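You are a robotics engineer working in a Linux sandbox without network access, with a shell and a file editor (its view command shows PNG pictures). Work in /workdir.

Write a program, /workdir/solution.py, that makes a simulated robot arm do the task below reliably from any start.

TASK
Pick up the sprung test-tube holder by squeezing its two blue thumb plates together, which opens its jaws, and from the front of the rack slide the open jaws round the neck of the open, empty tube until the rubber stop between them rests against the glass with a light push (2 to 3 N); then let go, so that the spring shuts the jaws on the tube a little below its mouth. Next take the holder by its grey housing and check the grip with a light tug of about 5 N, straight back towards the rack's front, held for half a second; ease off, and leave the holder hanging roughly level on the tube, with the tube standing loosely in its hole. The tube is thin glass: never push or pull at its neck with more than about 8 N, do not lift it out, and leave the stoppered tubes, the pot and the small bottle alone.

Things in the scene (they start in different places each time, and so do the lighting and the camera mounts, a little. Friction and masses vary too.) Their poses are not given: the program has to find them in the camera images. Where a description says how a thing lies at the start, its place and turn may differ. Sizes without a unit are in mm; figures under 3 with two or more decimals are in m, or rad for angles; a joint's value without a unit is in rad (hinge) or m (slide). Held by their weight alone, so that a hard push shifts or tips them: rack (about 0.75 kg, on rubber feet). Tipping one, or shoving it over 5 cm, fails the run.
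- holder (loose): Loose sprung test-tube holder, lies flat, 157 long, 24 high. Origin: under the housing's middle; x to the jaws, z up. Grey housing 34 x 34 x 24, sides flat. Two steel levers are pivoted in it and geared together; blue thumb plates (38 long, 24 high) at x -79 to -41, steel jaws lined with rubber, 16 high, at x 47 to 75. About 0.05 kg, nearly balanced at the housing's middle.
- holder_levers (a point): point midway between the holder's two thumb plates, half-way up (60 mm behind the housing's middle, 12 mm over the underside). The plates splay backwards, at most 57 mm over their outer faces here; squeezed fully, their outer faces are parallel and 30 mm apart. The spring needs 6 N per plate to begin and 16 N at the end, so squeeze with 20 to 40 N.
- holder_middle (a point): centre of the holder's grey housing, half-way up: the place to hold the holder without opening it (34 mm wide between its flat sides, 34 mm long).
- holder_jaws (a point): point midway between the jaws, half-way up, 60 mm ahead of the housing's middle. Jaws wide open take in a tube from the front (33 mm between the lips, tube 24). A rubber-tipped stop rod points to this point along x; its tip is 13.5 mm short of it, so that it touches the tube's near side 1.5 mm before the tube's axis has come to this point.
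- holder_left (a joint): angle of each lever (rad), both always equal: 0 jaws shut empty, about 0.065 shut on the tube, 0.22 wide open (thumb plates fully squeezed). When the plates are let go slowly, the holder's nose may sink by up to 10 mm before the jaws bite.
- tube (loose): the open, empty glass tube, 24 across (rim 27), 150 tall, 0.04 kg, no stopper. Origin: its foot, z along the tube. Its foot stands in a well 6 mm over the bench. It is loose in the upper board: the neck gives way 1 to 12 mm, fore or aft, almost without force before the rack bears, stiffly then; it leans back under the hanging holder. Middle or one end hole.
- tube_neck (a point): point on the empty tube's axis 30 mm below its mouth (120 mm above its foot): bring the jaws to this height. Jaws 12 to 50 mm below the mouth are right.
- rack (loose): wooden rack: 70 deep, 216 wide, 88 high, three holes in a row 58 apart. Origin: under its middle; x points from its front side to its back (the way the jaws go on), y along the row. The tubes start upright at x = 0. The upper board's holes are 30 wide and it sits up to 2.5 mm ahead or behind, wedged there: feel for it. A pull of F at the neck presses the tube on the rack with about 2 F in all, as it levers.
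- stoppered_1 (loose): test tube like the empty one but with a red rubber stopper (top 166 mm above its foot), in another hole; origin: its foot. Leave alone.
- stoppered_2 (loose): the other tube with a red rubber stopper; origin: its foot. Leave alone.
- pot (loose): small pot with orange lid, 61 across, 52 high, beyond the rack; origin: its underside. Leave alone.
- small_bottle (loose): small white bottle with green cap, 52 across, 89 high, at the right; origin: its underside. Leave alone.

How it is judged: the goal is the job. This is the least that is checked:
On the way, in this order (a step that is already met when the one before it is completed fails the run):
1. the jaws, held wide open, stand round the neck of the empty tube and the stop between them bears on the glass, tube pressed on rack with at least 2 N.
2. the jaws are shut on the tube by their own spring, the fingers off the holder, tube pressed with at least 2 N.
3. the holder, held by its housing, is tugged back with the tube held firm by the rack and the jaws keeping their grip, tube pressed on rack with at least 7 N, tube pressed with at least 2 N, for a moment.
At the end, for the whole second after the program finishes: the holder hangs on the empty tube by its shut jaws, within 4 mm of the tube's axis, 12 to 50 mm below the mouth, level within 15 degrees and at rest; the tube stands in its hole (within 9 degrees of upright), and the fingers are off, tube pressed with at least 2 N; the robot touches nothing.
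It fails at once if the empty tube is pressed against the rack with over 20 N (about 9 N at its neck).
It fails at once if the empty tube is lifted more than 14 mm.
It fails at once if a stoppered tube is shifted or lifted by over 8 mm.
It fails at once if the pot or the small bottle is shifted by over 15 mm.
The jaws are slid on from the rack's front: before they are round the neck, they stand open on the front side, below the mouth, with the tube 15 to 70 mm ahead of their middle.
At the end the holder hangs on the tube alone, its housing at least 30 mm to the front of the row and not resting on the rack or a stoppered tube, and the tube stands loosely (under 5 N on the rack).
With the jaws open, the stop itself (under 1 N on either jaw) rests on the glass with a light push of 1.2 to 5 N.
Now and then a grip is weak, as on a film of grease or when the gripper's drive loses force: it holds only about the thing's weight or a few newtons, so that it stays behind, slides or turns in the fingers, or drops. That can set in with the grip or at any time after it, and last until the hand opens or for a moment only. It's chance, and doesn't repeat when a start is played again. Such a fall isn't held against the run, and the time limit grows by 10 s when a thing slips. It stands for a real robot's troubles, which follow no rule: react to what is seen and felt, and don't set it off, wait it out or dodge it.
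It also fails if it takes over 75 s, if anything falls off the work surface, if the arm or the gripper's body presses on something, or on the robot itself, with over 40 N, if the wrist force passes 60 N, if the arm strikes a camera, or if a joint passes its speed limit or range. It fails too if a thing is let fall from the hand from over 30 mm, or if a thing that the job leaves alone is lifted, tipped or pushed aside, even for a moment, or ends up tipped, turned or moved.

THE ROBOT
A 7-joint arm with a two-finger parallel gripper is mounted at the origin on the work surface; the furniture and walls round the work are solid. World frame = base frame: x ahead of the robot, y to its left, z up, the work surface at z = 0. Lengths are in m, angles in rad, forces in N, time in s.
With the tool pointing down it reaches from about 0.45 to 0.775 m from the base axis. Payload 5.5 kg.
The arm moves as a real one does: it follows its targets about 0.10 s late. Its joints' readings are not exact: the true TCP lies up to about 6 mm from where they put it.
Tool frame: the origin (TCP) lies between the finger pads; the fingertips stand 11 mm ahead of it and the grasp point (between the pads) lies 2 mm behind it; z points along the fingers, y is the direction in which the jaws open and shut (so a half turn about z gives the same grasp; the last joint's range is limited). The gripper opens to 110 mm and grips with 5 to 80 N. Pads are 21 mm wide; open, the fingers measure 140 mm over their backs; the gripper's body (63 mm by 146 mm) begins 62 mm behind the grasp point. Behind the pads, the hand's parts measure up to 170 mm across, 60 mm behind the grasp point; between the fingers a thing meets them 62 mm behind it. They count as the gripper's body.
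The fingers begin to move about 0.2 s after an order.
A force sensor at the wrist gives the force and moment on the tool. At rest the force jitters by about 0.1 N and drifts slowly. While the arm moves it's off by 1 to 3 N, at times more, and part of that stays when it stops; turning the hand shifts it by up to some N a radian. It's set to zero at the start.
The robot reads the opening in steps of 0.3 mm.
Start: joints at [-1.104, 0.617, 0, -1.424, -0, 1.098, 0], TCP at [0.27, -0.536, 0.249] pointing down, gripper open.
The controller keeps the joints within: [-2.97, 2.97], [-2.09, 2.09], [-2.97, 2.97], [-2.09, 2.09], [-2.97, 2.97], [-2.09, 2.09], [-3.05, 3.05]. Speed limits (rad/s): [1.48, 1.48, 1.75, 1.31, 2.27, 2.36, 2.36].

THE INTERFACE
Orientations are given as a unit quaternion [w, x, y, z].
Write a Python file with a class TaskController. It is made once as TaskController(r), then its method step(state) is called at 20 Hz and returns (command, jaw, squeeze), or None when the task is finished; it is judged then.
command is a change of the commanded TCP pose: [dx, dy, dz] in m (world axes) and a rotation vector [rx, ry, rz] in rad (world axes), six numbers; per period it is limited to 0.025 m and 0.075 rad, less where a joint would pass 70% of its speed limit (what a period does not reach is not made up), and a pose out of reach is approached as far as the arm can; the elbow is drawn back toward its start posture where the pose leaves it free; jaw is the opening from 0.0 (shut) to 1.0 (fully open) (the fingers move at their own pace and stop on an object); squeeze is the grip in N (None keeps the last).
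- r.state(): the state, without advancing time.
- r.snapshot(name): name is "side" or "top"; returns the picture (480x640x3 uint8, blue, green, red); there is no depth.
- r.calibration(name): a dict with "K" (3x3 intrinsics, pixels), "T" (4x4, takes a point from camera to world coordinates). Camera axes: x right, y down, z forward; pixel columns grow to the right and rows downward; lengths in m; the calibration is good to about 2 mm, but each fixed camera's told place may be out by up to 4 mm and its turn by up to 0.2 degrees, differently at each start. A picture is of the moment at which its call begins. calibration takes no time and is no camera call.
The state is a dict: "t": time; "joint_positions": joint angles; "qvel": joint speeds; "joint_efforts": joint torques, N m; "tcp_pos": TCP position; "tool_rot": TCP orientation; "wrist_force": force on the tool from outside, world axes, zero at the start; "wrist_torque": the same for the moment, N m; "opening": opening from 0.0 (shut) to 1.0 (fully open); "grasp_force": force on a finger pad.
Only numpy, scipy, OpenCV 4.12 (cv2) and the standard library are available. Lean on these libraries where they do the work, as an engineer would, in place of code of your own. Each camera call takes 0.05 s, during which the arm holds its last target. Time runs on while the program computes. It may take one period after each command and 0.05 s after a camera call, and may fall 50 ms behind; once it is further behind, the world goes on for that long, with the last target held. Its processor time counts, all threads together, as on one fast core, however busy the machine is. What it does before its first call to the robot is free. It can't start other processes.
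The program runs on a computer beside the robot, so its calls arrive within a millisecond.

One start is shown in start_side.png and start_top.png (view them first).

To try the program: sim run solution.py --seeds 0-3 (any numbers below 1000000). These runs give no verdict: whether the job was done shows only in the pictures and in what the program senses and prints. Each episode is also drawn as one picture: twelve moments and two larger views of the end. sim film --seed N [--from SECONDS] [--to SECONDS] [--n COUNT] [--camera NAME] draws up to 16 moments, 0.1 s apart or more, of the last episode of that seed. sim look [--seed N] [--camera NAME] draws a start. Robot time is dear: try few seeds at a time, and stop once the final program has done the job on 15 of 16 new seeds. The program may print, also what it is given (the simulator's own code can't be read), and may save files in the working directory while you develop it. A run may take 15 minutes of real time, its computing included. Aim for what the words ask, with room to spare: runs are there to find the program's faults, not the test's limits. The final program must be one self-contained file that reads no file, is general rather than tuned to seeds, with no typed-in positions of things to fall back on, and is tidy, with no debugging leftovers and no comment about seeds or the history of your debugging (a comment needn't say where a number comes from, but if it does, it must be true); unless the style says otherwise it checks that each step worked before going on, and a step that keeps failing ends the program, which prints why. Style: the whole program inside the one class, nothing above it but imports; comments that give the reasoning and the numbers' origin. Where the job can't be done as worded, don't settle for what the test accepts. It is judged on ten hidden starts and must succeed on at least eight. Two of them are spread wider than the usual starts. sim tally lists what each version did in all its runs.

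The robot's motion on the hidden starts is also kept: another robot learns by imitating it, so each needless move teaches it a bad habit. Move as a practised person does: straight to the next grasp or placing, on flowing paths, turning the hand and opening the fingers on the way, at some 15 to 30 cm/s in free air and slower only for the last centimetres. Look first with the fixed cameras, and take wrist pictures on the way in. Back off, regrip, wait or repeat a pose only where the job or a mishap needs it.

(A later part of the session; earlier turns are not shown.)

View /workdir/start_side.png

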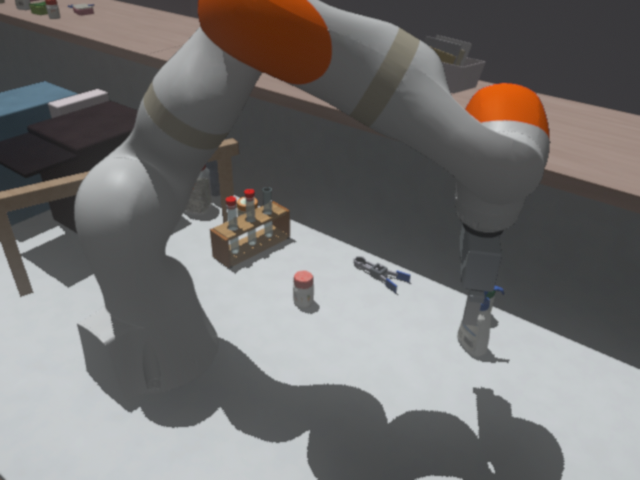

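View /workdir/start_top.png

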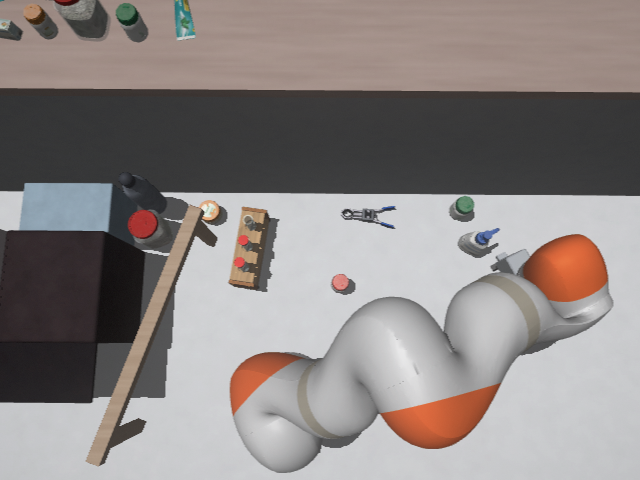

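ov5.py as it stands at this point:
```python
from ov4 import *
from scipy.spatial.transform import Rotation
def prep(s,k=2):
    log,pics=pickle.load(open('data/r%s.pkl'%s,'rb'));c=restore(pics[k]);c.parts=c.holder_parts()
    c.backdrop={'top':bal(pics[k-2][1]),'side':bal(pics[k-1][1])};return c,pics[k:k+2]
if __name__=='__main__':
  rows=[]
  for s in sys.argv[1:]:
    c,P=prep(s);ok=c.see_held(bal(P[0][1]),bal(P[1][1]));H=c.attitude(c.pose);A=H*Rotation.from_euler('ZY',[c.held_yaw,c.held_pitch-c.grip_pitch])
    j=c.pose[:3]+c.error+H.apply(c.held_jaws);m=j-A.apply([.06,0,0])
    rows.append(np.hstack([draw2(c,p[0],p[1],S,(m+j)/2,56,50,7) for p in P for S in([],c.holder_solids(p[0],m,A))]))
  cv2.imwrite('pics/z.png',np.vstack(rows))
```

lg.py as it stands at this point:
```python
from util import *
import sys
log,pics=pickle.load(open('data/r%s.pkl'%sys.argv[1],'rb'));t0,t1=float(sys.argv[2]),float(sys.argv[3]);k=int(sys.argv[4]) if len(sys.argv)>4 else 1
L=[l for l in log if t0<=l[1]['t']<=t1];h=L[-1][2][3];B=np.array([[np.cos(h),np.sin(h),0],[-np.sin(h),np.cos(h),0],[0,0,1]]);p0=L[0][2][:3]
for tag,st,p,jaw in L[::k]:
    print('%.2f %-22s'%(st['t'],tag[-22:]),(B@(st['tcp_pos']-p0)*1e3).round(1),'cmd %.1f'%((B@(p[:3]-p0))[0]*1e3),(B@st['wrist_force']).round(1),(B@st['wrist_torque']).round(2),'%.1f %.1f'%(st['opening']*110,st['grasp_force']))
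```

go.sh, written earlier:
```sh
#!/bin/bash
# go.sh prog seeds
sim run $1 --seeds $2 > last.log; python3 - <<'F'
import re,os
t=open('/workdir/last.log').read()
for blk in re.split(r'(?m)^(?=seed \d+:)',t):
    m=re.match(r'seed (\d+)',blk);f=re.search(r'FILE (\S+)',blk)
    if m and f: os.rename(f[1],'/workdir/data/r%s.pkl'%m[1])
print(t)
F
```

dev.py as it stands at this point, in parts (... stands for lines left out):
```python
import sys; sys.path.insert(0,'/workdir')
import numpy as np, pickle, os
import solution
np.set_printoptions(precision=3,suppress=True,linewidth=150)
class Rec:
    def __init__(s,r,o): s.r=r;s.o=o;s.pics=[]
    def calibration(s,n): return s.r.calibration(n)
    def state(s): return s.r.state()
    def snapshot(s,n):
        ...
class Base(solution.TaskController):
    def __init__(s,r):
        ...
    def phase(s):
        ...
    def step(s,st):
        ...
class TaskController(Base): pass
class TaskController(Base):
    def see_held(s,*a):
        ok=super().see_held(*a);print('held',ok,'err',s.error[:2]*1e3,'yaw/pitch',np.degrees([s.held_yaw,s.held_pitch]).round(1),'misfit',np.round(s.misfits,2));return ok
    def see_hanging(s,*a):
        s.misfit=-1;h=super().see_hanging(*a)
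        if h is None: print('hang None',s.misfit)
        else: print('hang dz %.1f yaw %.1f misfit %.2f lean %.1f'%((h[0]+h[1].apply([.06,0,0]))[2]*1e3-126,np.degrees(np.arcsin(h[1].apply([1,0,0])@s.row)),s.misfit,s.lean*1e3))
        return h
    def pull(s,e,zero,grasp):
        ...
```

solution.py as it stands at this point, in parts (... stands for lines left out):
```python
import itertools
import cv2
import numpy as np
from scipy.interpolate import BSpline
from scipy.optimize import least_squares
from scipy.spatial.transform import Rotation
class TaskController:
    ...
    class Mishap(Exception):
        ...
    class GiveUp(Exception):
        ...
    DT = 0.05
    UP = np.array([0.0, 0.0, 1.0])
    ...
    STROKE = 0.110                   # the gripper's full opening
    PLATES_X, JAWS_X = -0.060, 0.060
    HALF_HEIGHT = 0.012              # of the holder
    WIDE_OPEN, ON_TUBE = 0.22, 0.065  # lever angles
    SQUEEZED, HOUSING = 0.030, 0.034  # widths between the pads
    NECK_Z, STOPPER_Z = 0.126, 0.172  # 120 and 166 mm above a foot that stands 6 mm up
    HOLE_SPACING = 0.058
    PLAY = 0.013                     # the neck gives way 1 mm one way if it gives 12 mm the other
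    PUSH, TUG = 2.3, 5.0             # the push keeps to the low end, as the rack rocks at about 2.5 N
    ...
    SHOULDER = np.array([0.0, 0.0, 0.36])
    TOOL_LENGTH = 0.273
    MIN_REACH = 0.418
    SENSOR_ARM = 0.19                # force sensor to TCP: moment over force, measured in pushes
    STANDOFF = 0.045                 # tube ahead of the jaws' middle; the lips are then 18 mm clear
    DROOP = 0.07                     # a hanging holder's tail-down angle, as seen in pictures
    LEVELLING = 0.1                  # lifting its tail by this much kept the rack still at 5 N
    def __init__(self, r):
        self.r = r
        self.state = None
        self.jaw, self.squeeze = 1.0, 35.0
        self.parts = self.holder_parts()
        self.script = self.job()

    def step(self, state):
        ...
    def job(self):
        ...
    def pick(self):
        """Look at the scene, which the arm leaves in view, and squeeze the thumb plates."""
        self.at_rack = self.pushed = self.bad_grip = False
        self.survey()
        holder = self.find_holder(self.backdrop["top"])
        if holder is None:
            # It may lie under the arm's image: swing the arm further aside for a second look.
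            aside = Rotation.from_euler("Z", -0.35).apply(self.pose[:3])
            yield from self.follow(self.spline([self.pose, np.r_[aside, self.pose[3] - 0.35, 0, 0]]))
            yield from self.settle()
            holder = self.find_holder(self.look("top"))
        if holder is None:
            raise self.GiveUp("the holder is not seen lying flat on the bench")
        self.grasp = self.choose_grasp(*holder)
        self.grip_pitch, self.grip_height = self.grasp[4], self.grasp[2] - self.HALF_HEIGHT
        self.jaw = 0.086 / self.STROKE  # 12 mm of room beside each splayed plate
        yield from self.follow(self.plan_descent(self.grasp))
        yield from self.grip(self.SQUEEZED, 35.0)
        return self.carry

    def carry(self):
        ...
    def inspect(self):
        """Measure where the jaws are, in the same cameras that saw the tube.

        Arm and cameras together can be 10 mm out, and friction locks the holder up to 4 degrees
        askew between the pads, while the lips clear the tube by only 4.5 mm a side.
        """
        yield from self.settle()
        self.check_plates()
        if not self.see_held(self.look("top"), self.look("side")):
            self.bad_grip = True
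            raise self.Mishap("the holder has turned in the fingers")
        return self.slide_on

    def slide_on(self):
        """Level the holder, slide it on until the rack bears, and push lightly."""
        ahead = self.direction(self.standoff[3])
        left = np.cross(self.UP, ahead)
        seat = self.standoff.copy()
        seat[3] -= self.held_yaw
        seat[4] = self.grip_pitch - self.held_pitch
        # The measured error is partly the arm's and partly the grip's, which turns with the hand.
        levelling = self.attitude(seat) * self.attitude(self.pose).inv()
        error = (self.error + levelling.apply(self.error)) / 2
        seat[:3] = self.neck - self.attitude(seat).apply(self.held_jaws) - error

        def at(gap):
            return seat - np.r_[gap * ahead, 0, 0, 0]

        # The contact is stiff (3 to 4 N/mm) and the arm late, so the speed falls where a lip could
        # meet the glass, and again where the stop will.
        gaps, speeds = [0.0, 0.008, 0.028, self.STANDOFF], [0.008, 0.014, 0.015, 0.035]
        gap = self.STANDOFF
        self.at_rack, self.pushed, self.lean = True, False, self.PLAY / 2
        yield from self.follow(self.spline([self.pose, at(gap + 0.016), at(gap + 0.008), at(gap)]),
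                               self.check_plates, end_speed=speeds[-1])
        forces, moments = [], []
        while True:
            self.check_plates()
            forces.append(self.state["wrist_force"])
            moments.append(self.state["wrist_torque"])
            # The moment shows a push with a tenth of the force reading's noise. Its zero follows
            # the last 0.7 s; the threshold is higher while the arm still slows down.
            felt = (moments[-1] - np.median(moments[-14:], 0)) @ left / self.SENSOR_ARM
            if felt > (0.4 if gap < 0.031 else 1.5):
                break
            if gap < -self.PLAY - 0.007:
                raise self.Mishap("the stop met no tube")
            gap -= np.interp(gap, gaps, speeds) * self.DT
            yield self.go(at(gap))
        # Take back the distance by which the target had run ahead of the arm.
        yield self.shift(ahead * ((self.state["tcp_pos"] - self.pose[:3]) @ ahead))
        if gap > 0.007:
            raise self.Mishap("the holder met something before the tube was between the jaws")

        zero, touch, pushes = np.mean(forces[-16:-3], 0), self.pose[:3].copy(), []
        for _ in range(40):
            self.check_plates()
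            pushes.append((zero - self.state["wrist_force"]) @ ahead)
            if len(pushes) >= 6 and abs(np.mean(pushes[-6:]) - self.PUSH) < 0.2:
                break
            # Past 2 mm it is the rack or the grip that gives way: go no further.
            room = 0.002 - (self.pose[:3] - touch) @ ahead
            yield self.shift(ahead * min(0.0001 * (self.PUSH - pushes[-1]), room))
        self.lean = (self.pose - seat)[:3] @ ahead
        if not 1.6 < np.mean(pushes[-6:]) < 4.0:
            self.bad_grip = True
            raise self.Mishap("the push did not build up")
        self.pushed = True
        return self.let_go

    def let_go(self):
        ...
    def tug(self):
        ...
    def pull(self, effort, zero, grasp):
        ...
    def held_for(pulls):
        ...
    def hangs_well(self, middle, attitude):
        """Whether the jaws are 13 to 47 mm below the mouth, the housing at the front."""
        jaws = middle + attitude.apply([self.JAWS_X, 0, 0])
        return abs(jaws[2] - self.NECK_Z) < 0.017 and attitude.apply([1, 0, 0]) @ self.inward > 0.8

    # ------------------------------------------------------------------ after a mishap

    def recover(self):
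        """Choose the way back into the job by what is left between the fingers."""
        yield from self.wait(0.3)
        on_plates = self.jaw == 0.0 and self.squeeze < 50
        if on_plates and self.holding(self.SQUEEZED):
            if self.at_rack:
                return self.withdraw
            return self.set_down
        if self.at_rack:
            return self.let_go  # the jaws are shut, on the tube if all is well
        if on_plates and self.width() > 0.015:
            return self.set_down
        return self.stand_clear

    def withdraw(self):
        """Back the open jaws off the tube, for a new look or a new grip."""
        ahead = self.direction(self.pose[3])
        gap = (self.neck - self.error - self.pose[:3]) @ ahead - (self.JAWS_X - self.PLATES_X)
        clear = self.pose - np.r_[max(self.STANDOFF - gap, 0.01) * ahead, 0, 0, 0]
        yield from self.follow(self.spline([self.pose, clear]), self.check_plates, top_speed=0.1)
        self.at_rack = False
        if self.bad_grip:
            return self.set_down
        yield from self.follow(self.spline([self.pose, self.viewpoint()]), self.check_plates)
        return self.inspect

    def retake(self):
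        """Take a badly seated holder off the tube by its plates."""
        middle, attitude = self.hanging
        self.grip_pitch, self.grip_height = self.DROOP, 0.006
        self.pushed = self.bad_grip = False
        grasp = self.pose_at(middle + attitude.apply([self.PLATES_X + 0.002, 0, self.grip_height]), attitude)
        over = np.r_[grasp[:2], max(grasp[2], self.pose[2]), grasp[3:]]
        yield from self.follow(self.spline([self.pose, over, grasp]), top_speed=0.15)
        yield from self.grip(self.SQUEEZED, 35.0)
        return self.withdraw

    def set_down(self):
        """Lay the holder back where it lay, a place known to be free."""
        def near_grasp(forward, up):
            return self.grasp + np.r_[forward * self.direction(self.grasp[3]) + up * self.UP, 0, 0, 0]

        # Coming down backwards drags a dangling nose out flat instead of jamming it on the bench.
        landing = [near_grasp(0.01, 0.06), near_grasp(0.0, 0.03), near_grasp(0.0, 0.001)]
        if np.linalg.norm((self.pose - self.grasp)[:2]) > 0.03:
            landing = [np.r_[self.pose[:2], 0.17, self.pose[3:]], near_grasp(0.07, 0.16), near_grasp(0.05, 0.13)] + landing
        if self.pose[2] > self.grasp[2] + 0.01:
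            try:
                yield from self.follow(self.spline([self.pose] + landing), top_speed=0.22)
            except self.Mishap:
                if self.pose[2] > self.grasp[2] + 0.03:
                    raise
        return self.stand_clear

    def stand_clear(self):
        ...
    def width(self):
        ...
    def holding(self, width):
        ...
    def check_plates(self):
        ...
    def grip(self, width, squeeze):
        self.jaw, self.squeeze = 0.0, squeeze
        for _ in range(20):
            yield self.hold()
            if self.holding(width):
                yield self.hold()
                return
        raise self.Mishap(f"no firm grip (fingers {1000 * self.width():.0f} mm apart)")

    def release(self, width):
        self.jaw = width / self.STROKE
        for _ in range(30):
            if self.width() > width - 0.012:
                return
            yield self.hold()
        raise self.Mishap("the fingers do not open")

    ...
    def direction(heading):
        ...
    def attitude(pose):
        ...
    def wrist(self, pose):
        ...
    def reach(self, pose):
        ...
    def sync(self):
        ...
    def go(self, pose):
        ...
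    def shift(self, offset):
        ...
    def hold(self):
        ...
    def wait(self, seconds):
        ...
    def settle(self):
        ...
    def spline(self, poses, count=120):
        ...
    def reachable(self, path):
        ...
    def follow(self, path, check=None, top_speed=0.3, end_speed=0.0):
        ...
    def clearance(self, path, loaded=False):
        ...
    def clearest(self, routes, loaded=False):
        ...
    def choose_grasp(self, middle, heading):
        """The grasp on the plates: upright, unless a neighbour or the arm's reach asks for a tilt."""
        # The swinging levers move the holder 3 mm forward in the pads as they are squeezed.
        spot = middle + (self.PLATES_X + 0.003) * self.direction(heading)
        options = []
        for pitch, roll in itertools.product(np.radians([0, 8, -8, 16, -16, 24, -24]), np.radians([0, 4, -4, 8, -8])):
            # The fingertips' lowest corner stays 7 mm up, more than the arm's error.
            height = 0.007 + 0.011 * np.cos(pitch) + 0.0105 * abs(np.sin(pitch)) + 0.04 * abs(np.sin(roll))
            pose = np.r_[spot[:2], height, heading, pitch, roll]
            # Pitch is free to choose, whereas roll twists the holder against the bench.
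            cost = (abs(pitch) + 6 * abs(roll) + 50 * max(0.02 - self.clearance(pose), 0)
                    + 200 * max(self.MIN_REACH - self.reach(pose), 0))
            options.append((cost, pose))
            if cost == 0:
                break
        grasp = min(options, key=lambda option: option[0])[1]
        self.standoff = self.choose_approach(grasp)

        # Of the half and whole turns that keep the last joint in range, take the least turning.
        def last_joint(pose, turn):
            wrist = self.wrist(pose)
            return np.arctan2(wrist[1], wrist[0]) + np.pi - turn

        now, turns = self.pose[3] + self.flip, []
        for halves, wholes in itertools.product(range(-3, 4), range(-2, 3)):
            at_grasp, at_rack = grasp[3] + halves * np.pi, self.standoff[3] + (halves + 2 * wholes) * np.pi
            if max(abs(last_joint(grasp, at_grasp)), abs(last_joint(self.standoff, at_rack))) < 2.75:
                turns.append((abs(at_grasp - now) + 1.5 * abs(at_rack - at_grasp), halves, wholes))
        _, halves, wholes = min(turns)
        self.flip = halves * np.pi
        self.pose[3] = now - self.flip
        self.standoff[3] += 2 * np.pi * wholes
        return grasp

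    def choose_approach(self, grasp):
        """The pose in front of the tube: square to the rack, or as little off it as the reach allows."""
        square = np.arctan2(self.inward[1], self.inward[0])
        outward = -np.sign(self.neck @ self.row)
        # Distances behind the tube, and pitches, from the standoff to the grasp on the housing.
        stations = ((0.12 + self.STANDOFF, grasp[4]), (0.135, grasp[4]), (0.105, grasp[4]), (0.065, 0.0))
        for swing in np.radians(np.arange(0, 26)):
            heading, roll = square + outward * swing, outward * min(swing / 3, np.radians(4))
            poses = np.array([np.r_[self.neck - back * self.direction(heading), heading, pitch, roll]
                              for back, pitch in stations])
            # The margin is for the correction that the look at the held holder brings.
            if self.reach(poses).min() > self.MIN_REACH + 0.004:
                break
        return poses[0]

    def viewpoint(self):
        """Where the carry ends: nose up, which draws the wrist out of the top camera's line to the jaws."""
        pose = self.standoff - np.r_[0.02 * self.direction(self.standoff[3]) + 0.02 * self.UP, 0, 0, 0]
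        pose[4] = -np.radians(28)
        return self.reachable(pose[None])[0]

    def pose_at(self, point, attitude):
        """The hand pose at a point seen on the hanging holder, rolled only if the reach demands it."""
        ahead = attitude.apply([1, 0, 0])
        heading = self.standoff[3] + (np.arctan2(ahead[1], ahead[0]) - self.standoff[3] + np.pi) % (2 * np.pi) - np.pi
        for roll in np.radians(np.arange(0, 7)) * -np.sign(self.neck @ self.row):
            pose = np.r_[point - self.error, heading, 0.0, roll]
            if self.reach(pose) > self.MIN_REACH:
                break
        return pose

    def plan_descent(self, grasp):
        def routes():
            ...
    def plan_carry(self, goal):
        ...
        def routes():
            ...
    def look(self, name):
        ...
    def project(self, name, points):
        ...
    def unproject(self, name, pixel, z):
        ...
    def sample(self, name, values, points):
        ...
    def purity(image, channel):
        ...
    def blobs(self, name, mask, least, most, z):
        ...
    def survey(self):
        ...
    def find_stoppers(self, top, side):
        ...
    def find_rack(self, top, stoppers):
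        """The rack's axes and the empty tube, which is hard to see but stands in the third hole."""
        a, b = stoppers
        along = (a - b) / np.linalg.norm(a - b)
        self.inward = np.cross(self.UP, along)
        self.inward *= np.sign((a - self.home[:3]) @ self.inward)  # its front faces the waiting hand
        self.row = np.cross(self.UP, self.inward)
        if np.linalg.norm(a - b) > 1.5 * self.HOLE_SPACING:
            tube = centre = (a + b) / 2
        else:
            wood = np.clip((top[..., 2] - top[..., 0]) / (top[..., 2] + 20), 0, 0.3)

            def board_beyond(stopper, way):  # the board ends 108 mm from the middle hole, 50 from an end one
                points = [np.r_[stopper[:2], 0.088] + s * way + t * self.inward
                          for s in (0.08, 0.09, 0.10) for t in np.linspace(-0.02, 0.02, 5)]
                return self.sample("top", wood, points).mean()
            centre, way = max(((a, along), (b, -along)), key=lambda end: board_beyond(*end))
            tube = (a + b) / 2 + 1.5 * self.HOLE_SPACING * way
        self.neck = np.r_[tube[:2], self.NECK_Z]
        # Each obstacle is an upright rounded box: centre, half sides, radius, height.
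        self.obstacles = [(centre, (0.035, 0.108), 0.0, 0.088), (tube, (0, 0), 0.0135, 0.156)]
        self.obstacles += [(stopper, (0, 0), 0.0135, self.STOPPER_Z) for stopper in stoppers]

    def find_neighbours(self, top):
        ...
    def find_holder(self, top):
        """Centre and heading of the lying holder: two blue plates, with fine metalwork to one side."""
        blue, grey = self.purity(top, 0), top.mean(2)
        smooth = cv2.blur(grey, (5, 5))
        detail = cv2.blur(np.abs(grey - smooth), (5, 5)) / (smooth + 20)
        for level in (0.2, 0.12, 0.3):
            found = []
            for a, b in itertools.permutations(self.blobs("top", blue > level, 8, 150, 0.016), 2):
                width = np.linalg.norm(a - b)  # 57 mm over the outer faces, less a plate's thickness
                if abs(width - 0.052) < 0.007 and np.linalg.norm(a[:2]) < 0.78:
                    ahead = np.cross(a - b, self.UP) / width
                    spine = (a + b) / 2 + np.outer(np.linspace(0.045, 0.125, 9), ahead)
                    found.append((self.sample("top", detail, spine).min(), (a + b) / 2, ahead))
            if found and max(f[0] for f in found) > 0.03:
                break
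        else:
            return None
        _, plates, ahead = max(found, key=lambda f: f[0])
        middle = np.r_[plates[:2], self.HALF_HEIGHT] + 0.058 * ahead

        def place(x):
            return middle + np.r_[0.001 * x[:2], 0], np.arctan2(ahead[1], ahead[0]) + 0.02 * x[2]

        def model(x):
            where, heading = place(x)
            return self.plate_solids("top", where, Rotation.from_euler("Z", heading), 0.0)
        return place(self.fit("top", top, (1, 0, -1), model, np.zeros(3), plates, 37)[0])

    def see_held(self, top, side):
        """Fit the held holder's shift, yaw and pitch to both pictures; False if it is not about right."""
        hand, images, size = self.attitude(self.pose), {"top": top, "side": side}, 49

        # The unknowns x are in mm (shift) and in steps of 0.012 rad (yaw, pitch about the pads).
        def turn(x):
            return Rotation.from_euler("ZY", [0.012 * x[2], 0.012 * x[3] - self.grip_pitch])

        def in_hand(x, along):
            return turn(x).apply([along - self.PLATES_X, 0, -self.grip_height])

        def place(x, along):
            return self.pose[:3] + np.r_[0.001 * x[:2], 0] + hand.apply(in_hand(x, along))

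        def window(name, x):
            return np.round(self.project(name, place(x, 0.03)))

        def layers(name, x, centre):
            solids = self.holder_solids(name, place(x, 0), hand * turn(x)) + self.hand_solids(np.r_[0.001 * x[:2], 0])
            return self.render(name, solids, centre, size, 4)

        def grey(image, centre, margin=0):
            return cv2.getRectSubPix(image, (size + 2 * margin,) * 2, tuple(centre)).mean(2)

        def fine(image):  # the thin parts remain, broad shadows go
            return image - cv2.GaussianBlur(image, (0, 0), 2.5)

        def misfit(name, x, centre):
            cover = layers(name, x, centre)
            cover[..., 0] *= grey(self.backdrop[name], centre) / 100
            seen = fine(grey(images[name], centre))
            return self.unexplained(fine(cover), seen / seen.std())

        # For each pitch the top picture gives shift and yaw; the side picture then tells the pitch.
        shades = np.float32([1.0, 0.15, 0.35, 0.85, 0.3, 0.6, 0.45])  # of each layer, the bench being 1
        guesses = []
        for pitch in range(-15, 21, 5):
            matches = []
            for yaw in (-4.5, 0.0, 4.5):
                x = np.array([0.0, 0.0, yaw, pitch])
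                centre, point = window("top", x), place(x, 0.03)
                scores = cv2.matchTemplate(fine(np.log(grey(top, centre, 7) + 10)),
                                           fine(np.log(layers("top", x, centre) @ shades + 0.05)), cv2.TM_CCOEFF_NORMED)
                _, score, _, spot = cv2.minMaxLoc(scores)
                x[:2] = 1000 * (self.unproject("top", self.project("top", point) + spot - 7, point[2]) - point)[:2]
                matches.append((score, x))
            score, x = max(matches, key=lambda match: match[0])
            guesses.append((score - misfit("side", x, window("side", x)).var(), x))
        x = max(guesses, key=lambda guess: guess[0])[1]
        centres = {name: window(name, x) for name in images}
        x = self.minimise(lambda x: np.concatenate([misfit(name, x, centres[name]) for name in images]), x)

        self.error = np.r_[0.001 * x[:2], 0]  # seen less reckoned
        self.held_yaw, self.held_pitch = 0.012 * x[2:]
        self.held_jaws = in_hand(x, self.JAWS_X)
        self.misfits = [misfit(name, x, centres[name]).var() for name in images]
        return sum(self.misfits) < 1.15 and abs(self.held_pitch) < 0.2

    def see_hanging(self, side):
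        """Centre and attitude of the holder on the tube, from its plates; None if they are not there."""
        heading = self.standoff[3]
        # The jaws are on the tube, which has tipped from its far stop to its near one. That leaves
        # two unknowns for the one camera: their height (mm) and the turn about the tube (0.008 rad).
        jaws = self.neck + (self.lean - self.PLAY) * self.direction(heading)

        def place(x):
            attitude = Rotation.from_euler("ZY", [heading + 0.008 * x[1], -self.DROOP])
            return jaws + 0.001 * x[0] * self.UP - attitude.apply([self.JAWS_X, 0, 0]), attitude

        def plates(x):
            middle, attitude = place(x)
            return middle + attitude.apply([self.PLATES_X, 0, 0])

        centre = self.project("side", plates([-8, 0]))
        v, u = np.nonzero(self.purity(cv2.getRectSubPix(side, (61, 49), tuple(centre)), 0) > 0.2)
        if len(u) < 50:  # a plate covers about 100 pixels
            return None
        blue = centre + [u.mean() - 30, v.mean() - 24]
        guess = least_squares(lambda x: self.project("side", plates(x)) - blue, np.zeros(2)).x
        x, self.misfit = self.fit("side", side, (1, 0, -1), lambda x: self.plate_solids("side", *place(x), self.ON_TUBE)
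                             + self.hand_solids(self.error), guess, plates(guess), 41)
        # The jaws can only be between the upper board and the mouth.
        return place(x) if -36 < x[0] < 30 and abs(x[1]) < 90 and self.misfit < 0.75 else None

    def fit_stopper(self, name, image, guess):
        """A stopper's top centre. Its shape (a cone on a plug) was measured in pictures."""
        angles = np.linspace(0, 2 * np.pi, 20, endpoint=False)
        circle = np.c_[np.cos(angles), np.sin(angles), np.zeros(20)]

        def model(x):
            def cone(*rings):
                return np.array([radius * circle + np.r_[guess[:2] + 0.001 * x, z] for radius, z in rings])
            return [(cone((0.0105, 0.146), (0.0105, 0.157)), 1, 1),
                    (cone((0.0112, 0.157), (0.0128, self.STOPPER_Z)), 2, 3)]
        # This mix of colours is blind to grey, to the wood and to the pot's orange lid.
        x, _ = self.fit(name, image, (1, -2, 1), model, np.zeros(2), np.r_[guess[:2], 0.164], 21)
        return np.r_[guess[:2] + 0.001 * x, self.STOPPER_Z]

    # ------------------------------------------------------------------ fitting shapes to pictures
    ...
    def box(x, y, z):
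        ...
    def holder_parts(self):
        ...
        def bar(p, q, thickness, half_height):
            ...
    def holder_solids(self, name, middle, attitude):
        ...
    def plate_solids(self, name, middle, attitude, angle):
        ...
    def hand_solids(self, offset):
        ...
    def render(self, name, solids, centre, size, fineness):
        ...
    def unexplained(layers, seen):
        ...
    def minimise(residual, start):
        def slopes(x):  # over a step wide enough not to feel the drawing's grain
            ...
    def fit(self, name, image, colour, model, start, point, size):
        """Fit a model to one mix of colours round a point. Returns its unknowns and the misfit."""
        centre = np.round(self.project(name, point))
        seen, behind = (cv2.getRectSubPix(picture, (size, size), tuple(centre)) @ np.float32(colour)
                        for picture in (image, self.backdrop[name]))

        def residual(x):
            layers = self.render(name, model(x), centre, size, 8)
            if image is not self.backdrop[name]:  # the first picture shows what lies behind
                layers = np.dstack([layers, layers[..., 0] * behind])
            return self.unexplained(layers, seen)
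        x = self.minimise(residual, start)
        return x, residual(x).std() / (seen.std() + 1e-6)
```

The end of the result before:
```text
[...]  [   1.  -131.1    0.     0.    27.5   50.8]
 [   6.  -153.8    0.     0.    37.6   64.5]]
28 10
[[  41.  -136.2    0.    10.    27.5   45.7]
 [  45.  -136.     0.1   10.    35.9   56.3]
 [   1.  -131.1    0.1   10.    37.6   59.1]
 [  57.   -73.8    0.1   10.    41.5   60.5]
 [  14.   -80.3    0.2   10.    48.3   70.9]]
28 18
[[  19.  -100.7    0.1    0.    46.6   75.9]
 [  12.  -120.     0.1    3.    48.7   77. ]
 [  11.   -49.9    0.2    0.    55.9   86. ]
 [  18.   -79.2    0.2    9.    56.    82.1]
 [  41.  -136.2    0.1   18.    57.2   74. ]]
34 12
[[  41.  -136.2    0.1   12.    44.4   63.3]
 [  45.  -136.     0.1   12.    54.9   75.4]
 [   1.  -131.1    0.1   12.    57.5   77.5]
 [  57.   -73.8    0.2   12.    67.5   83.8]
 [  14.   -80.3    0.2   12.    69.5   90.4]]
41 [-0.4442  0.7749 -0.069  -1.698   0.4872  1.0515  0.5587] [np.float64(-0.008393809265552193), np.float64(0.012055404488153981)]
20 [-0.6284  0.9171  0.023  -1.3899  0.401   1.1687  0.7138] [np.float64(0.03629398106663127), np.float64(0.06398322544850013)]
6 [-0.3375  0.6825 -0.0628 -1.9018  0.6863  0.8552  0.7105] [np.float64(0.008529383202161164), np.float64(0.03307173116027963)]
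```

```bash
cd /workdir; python3 - <<'E'
s=open('solution.py').read()
a=s.index("        def misfit(name, x, centre):");b=s.index("        # For each pitch the top")
s=s[:a]+'''        def compare(name, x, centre):
            cover = layers(name, x, centre)
            outline = cv2.dilate(cover[..., 1:6].sum(2), np.ones((3, 3)))
            cover[..., 0] *= grey(self.backdrop[name], centre) / 100
            seen = fine(grey(images[name], centre))
            return fine(cover), seen / seen.std(), outline

        def misfit(name, x, centre):
            return self.unexplained(*compare(name, x, centre)[:2])

        def likeness(name, x, centre):  # the share of the detail within its outline that the holder explains
            cover, seen, outline = compare(name, x, centre)
            return 1 - self.unexplained(cover * outline[..., None], seen * outline).var() / (seen * outline).var()

'''+s[b:]
s=s.replace('''        self.misfits = [misfit(name, x, centres[name]).var() for name in images]
        return sum(self.misfits) < 1.15 and''','''        self.misfits = [likeness(name, x, centres[name]) for name in images]
        return sum(self.misfits) > 1.0 and''')
s=s.replace('''        pose[4] = -np.radians(28)
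''','''        pose[4] = -np.radians(28)
        # A clockwise turn swings the elbow over the jaws; leaning the wrist inwards draws it back.
        lean = np.clip((self.pose[3] - pose[3]) / 2, 0.0, np.radians(15))
        for pose[5] in self.standoff[5] - self.outward * np.linspace(lean, 0.0, 6):
            if self.reach(pose) > self.MIN_REACH:
                break
''')
s=s.replace("        outward = -np.sign(self.neck @ self.row)\n","").replace("square + outward * swing, outward * min(","square + self.outward * swing, self.outward * min(").replace("* -np.sign(self.neck @ self.row):","* self.outward:")
s=s.replace("        # Each obstacle is an","        self.outward = -np.sign(self.neck @ self.row)  # the sign of a swing or roll away from the base\n        # Each obstacle is an")
open('solution.py','w').write(s)
E
cat > ev.py <<'E'
from ov5 import *
for s in sys.argv[1:]:
    c,P=prep(s);g=c.grip_pitch;o=[]
    for dp in(0,.13,.3,.45,.9):
        c.grip_pitch=g+dp;ok=c.see_held(bal(P[0][1]),bal(P[1][1]));o.append('%.2f %.2f p%3.0f'%(*c.misfits,np.degrees(c.held_pitch)))
    c.grip_pitch=g;c.see_held(c.backdrop['top'],c.backdrop['side']);o.append('%.2f %.2f'%tuple(c.misfits))
    print(s,' | '.join(o))
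E
OMP_NUM_THREADS=1 OPENBLAS_NUM_THREADS=1 python3 ev.py 5 6 7 8 9 10 11 18 20 29 35 39 41 53 57
```

```text
5 0.56 0.78 p  1 | 0.57 0.79 p  9 | 0.57 0.33 p 13 | 0.54 0.09 p 17 | 0.05 0.53 p  3 | 0.15 0.08
6 0.58 0.75 p -1 | 0.58 0.75 p  6 | 0.60 0.74 p 16 | 0.56 0.26 p 18 | 0.14 0.55 p -3 | 0.72 0.85
7 0.55 0.80 p  2 | 0.56 0.80 p  9 | 0.55 0.80 p 19 | 0.51 0.04 p 17 | 0.07 0.16 p 11 | 0.83 0.46
8 0.60 0.77 p  2 | 0.57 0.77 p  9 | 0.60 0.77 p 19 | 0.48 0.02 p 15 | 0.16 0.36 p -9 | 0.07 0.11
9 0.62 0.84 p  2 | 0.63 0.83 p  9 | 0.61 0.84 p 19 | 0.57 0.05 p 16 | 0.16 0.03 p-12 | 0.20 0.10
10 0.50 0.72 p -0 | 0.52 0.73 p  7 | 0.51 0.71 p 16 | 0.50 0.13 p 16 | 0.07 0.06 p 10 | 0.92 0.23
11 0.54 0.81 p  1 | 0.53 0.81 p  9 | 0.53 0.81 p 18 | 0.53 0.09 p 21 | 0.14 0.32 p 15 | 0.18 0.34
18 0.40 0.64 p -1 | 0.39 0.63 p  7 | 0.36 0.54 p 16 | 0.35 0.17 p 18 | 0.07 0.49 p 10 | 0.28 0.37
20 0.37 0.65 p -2 | 0.37 0.65 p  6 | 0.37 0.65 p 16 | 0.38 0.49 p 22 | 0.19 0.23 p -3 | 0.17 0.12
29 0.51 0.76 p -2 | 0.52 0.77 p  6 | 0.51 0.76 p 15 | 0.45 0.22 p 18 | 0.12 0.60 p 10 | 0.35 0.13
35 0.58 0.60 p  0 | 0.58 0.61 p  8 | 0.58 0.61 p 17 | 0.27 0.04 p 15 | 0.10 0.27 p 14 | 0.07 0.10
39 0.59 0.69 p -1 | 0.59 0.69 p  7 | 0.59 0.69 p 16 | 0.47 0.41 p 20 | 0.19 0.71 p 12 | 0.04 0.14
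41 0.18 0.73 p  0 | 0.17 0.74 p  7 | 0.20 0.73 p 17 | 0.20 0.19 p 14 | 0.15 0.01 p -8 | 0.96 0.46
53 0.54 0.77 p -1 | 0.52 0.78 p  7 | 0.54 0.77 p 17 | 0.42 0.12 p 18 | 0.18 0.11 p -5 | 0.47 0.25
57 0.52 0.64 p -3 | 0.52 0.64 p  4 | 0.52 0.64 p 14 | 0.45 0.54 p 20 | 0.27 0.12 p 15 | 0.07 0.14
```

```bash
cd /workdir; python3 - <<'E'
s=open('solution.py').read()
s=s.replace('''        def likeness(name, x, centre):  # the share of the detail within its outline that the holder explains
            cover, seen, outline = compare(name, x, centre)
            return 1 - self.unexplained(cover * outline[..., None], seen * outline).var() / (seen * outline).var()
''','''        def likeness(name, x, centre):  # how much the holder explains, within its outline, that the background can't
            cover, seen, outline = compare(name, x, centre)
            without = fine(np.dstack([grey(self.backdrop[name], centre) / 100, layers(name, x, centre)[..., 6]]))
            left = [self.unexplained(model * outline[..., None], seen * outline).var() for model in (cover, without)]
            return 1 - left[0] / (left[1] + 1e-6)
''')
open('solution.py','w').write(s)
E
OMP_NUM_THREADS=1 OPENBLAS_NUM_THREADS=1 python3 ev.py 5 6 7 8 9 10 11 18 20 29 35 39 41 53 57
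```

```text
5 0.55 0.76 p  1 | 0.57 0.77 p  9 | 0.57 0.29 p 13 | 0.54 0.09 p 17 | 0.04 0.09 p  3 | -331545.17 -231060.74
6 0.58 0.72 p -1 | 0.58 0.73 p  6 | 0.60 0.71 p 16 | 0.56 0.25 p 18 | 0.12 0.35 p -3 | -31876.76 -6069.48
7 0.55 0.77 p  2 | 0.56 0.78 p  9 | 0.55 0.78 p 19 | 0.50 -0.04 p 17 | 0.07 0.15 p 11 | -20691.68 -79614.92
8 0.59 0.77 p  2 | 0.56 0.77 p  9 | 0.59 0.77 p 19 | 0.47 0.02 p 15 | -0.00 0.02 p -9 | -551534.07 -143.76
9 0.61 0.84 p  2 | 0.62 0.83 p  9 | 0.60 0.84 p 19 | 0.56 0.05 p 16 | 0.06 0.02 p-12 | -282619.18 -141.91
10 0.50 0.70 p -0 | 0.52 0.71 p  7 | 0.51 0.69 p 16 | 0.49 0.02 p 16 | 0.07 -0.18 p 10 | -3400.23 -165797.05
11 0.53 0.80 p  1 | 0.52 0.80 p  9 | 0.52 0.80 p 18 | 0.52 0.06 p 21 | 0.08 0.30 p 15 | -227844.40 -87697.96
18 0.39 0.58 p -1 | 0.38 0.56 p  7 | 0.35 0.46 p 16 | 0.34 -0.01 p 18 | 0.07 -1.72 p 10 | -80597.61 -95014.25
20 0.35 0.64 p -2 | 0.35 0.65 p  6 | 0.35 0.64 p 16 | 0.37 0.49 p 22 | 0.18 0.06 p -3 | -350217.09 -176.43
29 0.51 0.73 p -2 | 0.51 0.74 p  6 | 0.51 0.74 p 15 | 0.45 0.13 p 18 | 0.12 0.56 p 10 | -189680.06 -118006.52
35 0.58 0.60 p  0 | 0.57 0.60 p  8 | 0.58 0.61 p 17 | 0.27 0.03 p 15 | -0.06 0.13 p 14 | -390982.64 -130.67
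39 0.59 0.69 p -1 | 0.59 0.69 p  7 | 0.58 0.69 p 16 | 0.47 0.41 p 20 | 0.16 0.16 p 12 | -217471.00 -67.05
41 0.17 0.70 p  0 | 0.16 0.71 p  7 | 0.20 0.69 p 17 | 0.20 -0.08 p 14 | 0.14 0.00 p -8 | -1825.96 -126485.55
53 0.54 0.77 p -1 | 0.52 0.78 p  7 | 0.54 0.77 p 17 | 0.42 0.12 p 18 | 0.15 0.11 p -5 | -290691.69 -149.70
57 0.51 0.63 p -3 | 0.52 0.63 p  4 | 0.52 0.63 p 14 | 0.45 0.54 p 20 | 0.27 0.03 p 15 | -172.37 -70.16
```

```bash
cd /workdir; python3 - <<'E'
s=open('solution.py').read()
def rep(a,b,n=1):
    global s
    assert s.count(a)>=1,a
    s=s.replace(a,b)
rep('''        self.misfits = [likeness(name, x, centres[name]) for name in images]
        return sum(self.misfits) > 1.0 and abs(self.held_pitch) < 0.2''','''        # Right fits scored 0.85 to 1.45, and fits with a deliberately wrong pitch under 0.7.
        return sum(likeness(name, x, centres[name]) for name in images) > 0.7 and abs(self.held_pitch) < 0.2''')
rep("self.at_rack = self.pushed = self.bad_grip = False","self.at_rack = self.pushed = False")
rep("            self.bad_grip = True\n","")
a=s.index("    def recover(self):");b=s.index("    def set_down(self):")
s=s[:a]+'''    def recover(self):
        """Choose the way back into the job by what is left between the fingers.

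        A grip that has slipped once is not trusted again: the holder is put down and taken anew.
        """
        yield from self.wait(0.3)
        loaded = self.gripping == self.SQUEEZED and self.width() > 0.015
        if self.at_rack and self.gap() < 0.012 and not (loaded and self.holding(self.SQUEEZED)):
            return self.let_go  # the jaws have shut round the tube, or the holder is gone
        if self.at_rack:
            yield from self.withdraw(self.check_plates if self.gap() < 0.012 else None)
        return self.set_down if loaded else self.stand_clear

    def gap(self):
        """How far the tube is ahead of the jaws, for a holder that is held by its plates."""
        return (self.neck - self.error - self.pose[:3]) @ self.direction(self.pose[3]) - (self.JAWS_X - self.PLATES_X)

    def withdraw(self, check):
        clear = self.pose - np.r_[max(self.STANDOFF - self.gap(), 0.01) * self.direction(self.pose[3]), 0, 0, 0]
        yield from self.follow(self.spline([self.pose, clear]), check, top_speed=0.1)
        self.at_rack = False

    def retake(self):
        """Take a badly seated holder off the tube by its plates, to put it on again."""
        middle, attitude = self.hanging
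        self.grip_pitch, self.grip_height, self.pushed = self.DROOP, 0.006, False
        grasp = self.pose_at(middle + attitude.apply([self.PLATES_X + 0.002, 0, self.grip_height]), attitude)
        over = np.r_[grasp[:2], max(grasp[2], self.pose[2]), grasp[3:]]
        yield from self.follow(self.spline([self.pose, over, grasp]), top_speed=0.15)
        yield from self.grip(self.SQUEEZED, 35.0)
        yield from self.withdraw(self.check_plates)
        yield from self.follow(self.spline([self.pose, self.viewpoint()]), self.check_plates)
        return self.inspect

'''+s[b:]
rep("        self.jaw, self.squeeze = 0.0, squeeze\n","        self.jaw, self.squeeze, self.gripping = 0.0, squeeze, width\n")
rep("        self.jaw = width / self.STROKE\n","        self.jaw, self.gripping = width / self.STROKE, None\n")
rep("        self.jaw, self.squeeze = 1.0, 35.0\n","        self.jaw, self.squeeze = 1.0, 35.0\n        self.gripping = None  # the width of what the fingers were last shut on\n")
rep("if self.at_rack and self.gap() < 0.012 and not","if self.at_rack and self.gap() < 0.012 and not")
rep("tuple(centre)), 0) > 0.2)\n        if len(u) < 50:","tuple(centre)), 0) > 0.15)\n        if len(u) < 50:")
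rep('''        x, self.misfit = self.fit("side", side, (1, 0, -1), lambda x: self.plate_solids("side", *place(x), self.ON_TUBE)
                             + self.hand_solids(self.error), guess, plates(guess), 41)
''','''
        def model(x):
            return self.plate_solids("side", *place(x), self.ON_TUBE) + self.hand_solids(self.error)
        x = self.fit("side", side, (1, 0, -1), model, guess, plates(guess), 41)
''')
rep(" and abs(x[1]) < 90 and self.misfit < 0.75 else None"," and abs(x[1]) < 90 else None")
rep("np.zeros(3), plates, 37)[0])","np.zeros(3), plates, 37))")
rep("x, _ = self.fit(name, image, (1, -2, 1)","x = self.fit(name, image, (1, -2, 1)")
rep('''        x = self.minimise(residual, start)
        return x, residual(x).std() / (seen.std() + 1e-6)
''','''        return self.minimise(residual, start)
''')
rep("round a point. Returns its unknowns and the misfit.","round a point, and return its unknowns.")
rep('''        grasp = min(options, key=lambda option: option[0])[1]
''','''        grasp = min(options, key=lambda option: option[0])[1]
        if self.clearance(grasp) < -0.01:
            raise self.GiveUp("the holder lies too close to something to be picked up")
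''')
open('solution.py','w').write(s)
d=open('dev.py').read()
d=d.replace(",'misfit',np.round(s.misfits,2))",")").replace("print('hang None',s.misfit)","print('hang None')").replace("misfit %.2f lean","blue %d lean").replace("s.misfit=-1;h=super()","s.misfit=(s.purity(cv2.getRectSubPix(a[0],(61,49),tuple(s.project('side',s.neck-.125*s.direction(s.standoff[3])-[0,0,.017]))),0)>.15).sum();h=super()").replace("pickle, os\n","pickle, os, cv2\n",1)
open('dev.py','w').write(d)
E
cat > inj.tmpl <<'E'
import sys; sys.path.insert(0,'/workdir')
import dev
class TaskController(dev.TaskController):
    shot=False;n=0;done=False
    def step(s,st):
        out=super().step(st)
        if out is None or s.done:return out
        ph=s.log[-1][0]
        if ph=='PHASE' or s.n>=START: s.n+=1
        if s.n>=START:
            if s.n==START:print('INJECT',st['t'])
            if s.n>START+LEN or (out[1]>0 and s.n>START): s.done=True;return out
            return out[0],JAW,5.0
        return out
E
inj(){ sed "s#PHASE#$1#;s/START/$2/g;s/LEN/$3/;s/JAW/${5:-out[1]}/" inj.tmpl > inj.py; echo "== $*"; ./go.sh inj.py $4-$4 | grep -v -e FILE -e '^$' -e printed -e ' run$'; }
declare -f inj > injf.sh
inj pick/grip 1 999 41; inj carry/follow 30 999 20; inj slide_on 50 999 12; inj carry/follow 25 3 14
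```

```text
== pick/grip 1 999 41
seed 41: ran (26.15 s, 0.1 s of it while the program computed)
  peaks (forces smoothed over 0.04 s; joint_speed as a share of its limit): {'wrist_N': 6.79, 'joint_speed': 0.69}
    INJECT 3.15
    4.2 s: pick: no firm grip (fingers 61 mm apart)
    held True err [2.496 8.267] yaw/pitch [ 1.5 -2.3]
    hang dz -3.7 yaw -2.9 blue 182 lean 3.3
    hang dz -2.7 yaw -5.5 blue 193 lean 3.3
    24.8 s: done; tugged with 4.7 N
seed 41 drawn, picture: /workdir/pics/film_99_41.png
== carry/follow 30 999 20
seed 20: ran (25.54 s, 0.09 s of it while the program computed)
  peaks (forces smoothed over 0.04 s; joint_speed as a share of its limit): {'wrist_N': 6.87, 'joint_speed': 0.53}
    INJECT 4.45
    4.5 s: carry: the grip on the plates is lost (fingers 60 mm apart)
    held True err [2.341 0.872] yaw/pitch [ 3.7 -0.8]
    hang dz -1.3 yaw -4.1 blue 225 lean 2.5
    19.2 s: tug: the tug reached only 0.0 N
    hang dz -1.7 yaw -4.9 blue 250 lean 2.5
    hang dz -1.4 yaw -5.6 blue 248 lean 2.5
    24.2 s: done; tugged with 4.7 N
seed 20 drawn, picture: /workdir/pics/film_100_20.png
== slide_on 50 999 12
seed 12: ran (25.22 s, 0.23 s of it while the program computed)
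  peaks (forces smoothed over 0.04 s; joint_speed as a share of its limit): {'wrist_N': 6.62, 'joint_speed': 0.7}
    held True err [ 0.869 10.595] yaw/pitch [ 6.5 -1.2]
    INJECT 9.3083
    9.4 s: slide_on: the grip on the plates is lost (fingers 49 mm apart)
    hang dz 4.0 yaw -0.0 blue 179 lean 6.5
    held True err [ 1.808 14.847] yaw/pitch [-0.8  7.9]
    hang dz -1.5 yaw -1.5 blue 151 lean 9.0
    hang dz 1.3 yaw -2.6 blue 158 lean 9.0
    23.9 s: done; tugged with 4.6 N
seed 12 drawn, picture: /workdir/pics/film_101_12.png
== carry/follow 25 3 14
seed 14: ran (24.47 s, 0.12 s of it while the program computed)
  peaks (forces smoothed over 0.04 s; joint_speed as a share of its limit): {'wrist_N': 7.1, 'joint_speed': 0.69}
    INJECT 4.2
    4.2 s: carry: the grip on the plates is lost (fingers 59 mm apart)
    held True err [1.577 3.087] yaw/pitch [6.4 0.6]
    hang dz 4.8 yaw 0.5 blue 259 lean 6.4
    hang dz 6.6 yaw -0.7 blue 278 lean 6.4
    23.1 s: done; tugged with 4.6 N
seed 14 drawn, picture: /workdir/pics/film_102_14.png
```

```bash
cd /workdir; python3 lg.py 20 15.6 19.3 3; echo; python3 lg.py 57 11.0 14.5 3
```

View /workdir/pics/film_100_20.png

```text
15.64 slide_on               [-1.2 -0.1 -0. ] cmd 0.0 [-0.  -1.4 -0.7] [-0.02  0.01  0.01] 29.2 34.5
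15.79 slide_on               [ 0.1  0.  -0. ] cmd 1.2 [ 0.1 -1.3 -0.6] [-0.02  0.01  0.01] 29.2 34.5
15.94 slide_on               [ 1.3  0.1 -0. ] cmd 2.4 [ 0.  -1.2 -0.4] [-0.03  0.04  0.01] 29.2 34.5
16.09 slide_on               [2.3 0.2 0. ] cmd 2.1 [-1.5 -1.4 -0.4] [-0.05  0.44  0.01] 29.2 34.4
16.24 slide_on               [2.  0.1 0. ] cmd 2.1 [-1.8 -1.3 -0.1] [-0.04  0.39  0.01] 29.2 34.4
16.39 let_go/release         [2.  0.1 0. ] cmd 2.2 [-2.1 -1.4 -0.2] [-0.04  0.43  0.01] 29.2 34.4
16.54 let_go/release         [2.  0.1 0. ] cmd 2.2 [-2.2 -1.6 -0.4] [-0.05  0.45  0.02] 29.2 34.4
16.69 let_go/release         [ 2.2  0.2 -0. ] cmd 2.2 [ 0.2 -1.2 -0. ] [-0.02 -0.01  0.01] 55.4 0.0
16.84 let_go/wait            [2.2 0.2 0. ] cmd 2.2 [-0.  -1.4  0. ] [-0.01 -0.02  0.01] 74.1 0.0
17.04 tug/follow             [ 2.3  0.2 -0. ] cmd 5.9 [-0.  -1.4  0.4] [-0.02  0.01  0.01] 75.1 0.0
17.19 tug/follow             [ 7.5  1.  -0.8] cmd 23.9 [-1.8 -1.3  0.9] [-0.03  0.1   0.01] 75.1 0.0
17.34 tug/follow             [25.4  3.7 -3.5] cmd 42.5 [-0.6 -1.8  1.4] [-0.01 -0.02  0.01] 75.1 0.0
17.49 tug/follow             [42.8  6.4 -6.1] cmd 51.0 [ 0.4 -1.7 -0.3] [ 0.01 -0.07  0.01] 75.1 0.0
17.64 tug/wait               [50.7  7.7 -7.3] cmd 51.6 [ 0.8 -1.5  0.1] [-0.   -0.05  0.  ] 75.1 0.0
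17.79 tug                    [51.6  7.9 -7.5] cmd 51.6 [-0.  -1.3  0.1] [-0.02  0.    0.01] 75.1 0.0
17.94 tug/grip               [51.6  7.9 -7.5] cmd 51.6 [-0.1 -1.2  0. ] [-0.01  0.    0.01] 75.1 0.0
18.09 tug/grip               [51.6  7.8 -7.5] cmd 51.6 [-0.  -0.8 -0.6] [-0.04  0.01  0.  ] 33.5 70.0
18.24 tug                    [51.6  7.9 -7.5] cmd 51.5 [ 0.1 -1.3  0.1] [-0.   -0.03  0.01] 33.5 69.9
18.39 tug                    [51.4  7.9 -7. ] cmd 51.2 [ 1.3 -1.1 -0.4] [ 0.02 -0.43  0.01] 33.5 69.9
18.54 tug                    [51.2  7.8 -6.1] cmd 50.9 [ 1.9 -1.1  0.2] [ 0.01 -0.17  0.01] 33.8 10.9
18.69 tug                    [51.1  7.8 -7.3] cmd 51.0 [-0.4 -0.9  0.5] [ 0.01 -0.01  0.02] 33.8 10.6
18.84 tug                    [50.9  7.9 -8.2] cmd 51.0 [ 0.1 -1.2  1. ] [-0.01 -0.03  0.01] 33.8 10.6
18.99 tug                    [51.   7.9 -8.2] cmd 51.1 [ 0.1 -1.3  0.5] [-0.    0.04  0.02] 33.8 10.6
19.14 tug/follow             [51.1  7.9 -8.1] cmd 51.4 [-0.2 -1.4  0.4] [0.01 0.09 0.02] 33.8 10.6
19.29 recover/wait           [51.5  7.9 -7.7] cmd 51.6 [ 0.1 -1.3 -0.1] [0.01 0.06 0.02] 33.8 10.6

11.03 slide_on               [-0.5  0.2 -4.7] cmd 0.0 [-1.  -0.3 -0.7] [-0.08 -0.26  0.01] 30.1 33.5
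11.18 slide_on               [-0.3  0.2 -4.7] cmd 0.1 [-1.8 -0.1 -0.5] [-0.08 -0.09  0.02] 30.1 33.6
11.33 let_go/release         [-0.2  0.2 -4.7] cmd 0.1 [-2.  -0.  -0.3] [-0.08 -0.08  0.02] 30.1 33.6
11.48 let_go/release         [-0.2  0.2 -4.7] cmd 0.1 [-2.  -0.1 -0.7] [-0.07 -0.08  0.02] 30.1 33.6
11.63 let_go/release         [-0.1  0.2 -4.8] cmd 0.1 [-0.   0.  -0.1] [-0.06 -0.5  -0.  ] 56.3 0.0
11.78 let_go/wait            [-0.   0.2 -4.7] cmd 0.1 [ 0.4  0.  -0.1] [-0.08 -0.51 -0.01] 74.1 0.0
11.98 tug/follow             [-0.   0.1 -4.8] cmd 1.4 [ 0.5 -0.3 -0.2] [-0.08 -0.52  0.  ] 75.1 0.0
12.13 tug/follow             [ 2.1  0.2 -5.4] cmd 8.1 [ 0.7 -0.4 -0.6] [-0.08 -0.48 -0.  ] 75.1 0.0
12.28 tug/follow             [ 8.7 -0.  -7.3] cmd 16.0 [ 1.  -0.6 -0. ] [-0.05 -0.4   0.  ] 75.1 0.0
12.43 tug/follow             [16.4 -0.2 -9.4] cmd 23.8 [0.8 0.1 1.7] [-0.03 -0.29  0.  ] 75.1 0.0
12.58 tug/follow             [ 24.2  -0.4 -11.5] cmd 31.7 [ 0.7  0.2 -0.1] [-0.02 -0.16  0.01] 75.1 0.0
12.73 tug/follow             [ 32.1  -0.7 -13.7] cmd 39.5 [-0.3 -0.5 -0.4] [-0.01 -0.05  0.  ] 75.1 0.0
12.88 tug/follow             [ 39.7  -0.9 -15.8] cmd 45.2 [1.  0.6 0.8] [-0.01  0.06 -0.  ] 75.1 0.0
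13.03 tug/follow             [ 45.   -1.1 -17.1] cmd 47.2 [0.5 0.  0.8] [-0.01  0.15  0.  ] 75.1 0.0
13.18 tug/wait               [ 46.8  -1.2 -17.6] cmd 47.2 [0.3 0.  0.1] [-0.01  0.17 -0.  ] 75.1 0.0
13.33 tug                    [ 47.   -1.2 -17.6] cmd 47.2 [ 0.5 -0.   0.3] [-0.01  0.18 -0.  ] 75.1 0.0
13.48 tug/grip               [ 47.   -1.2 -17.6] cmd 47.2 [ 0.4 -0.   0.1] [-0.01  0.18  0.  ] 65.8 0.0
13.63 tug                    [ 47.   -1.2 -17.6] cmd 47.1 [0.3 0.2 1.2] [0.06 0.17 0.02] 33.5 70.0
13.78 tug                    [ 46.9  -1.2 -17.4] cmd 46.7 [ 0.1 -0.6  0.4] [-0.05  0.21 -0.01] 33.8 29.5
13.93 tug                    [ 46.8  -1.2 -17.5] cmd 46.9 [ 0.8 -0.4  0.7] [-0.05  0.12 -0.01] 33.8 7.2
14.08 tug                    [ 46.8  -1.2 -17.6] cmd 46.9 [ 0.4 -0.1  0.8] [-0.03  0.17 -0.  ] 33.8 7.2
14.23 tug                    [ 46.8  -1.2 -17.5] cmd 46.9 [0.4 0.  0.6] [-0.01  0.18  0.  ] 33.8 7.2
14.38 tug                    [ 46.8  -1.3 -17.5] cmd 46.9 [0.3 0.1 0.3] [-0.01  0.16  0.  ] 33.8 7.2
```

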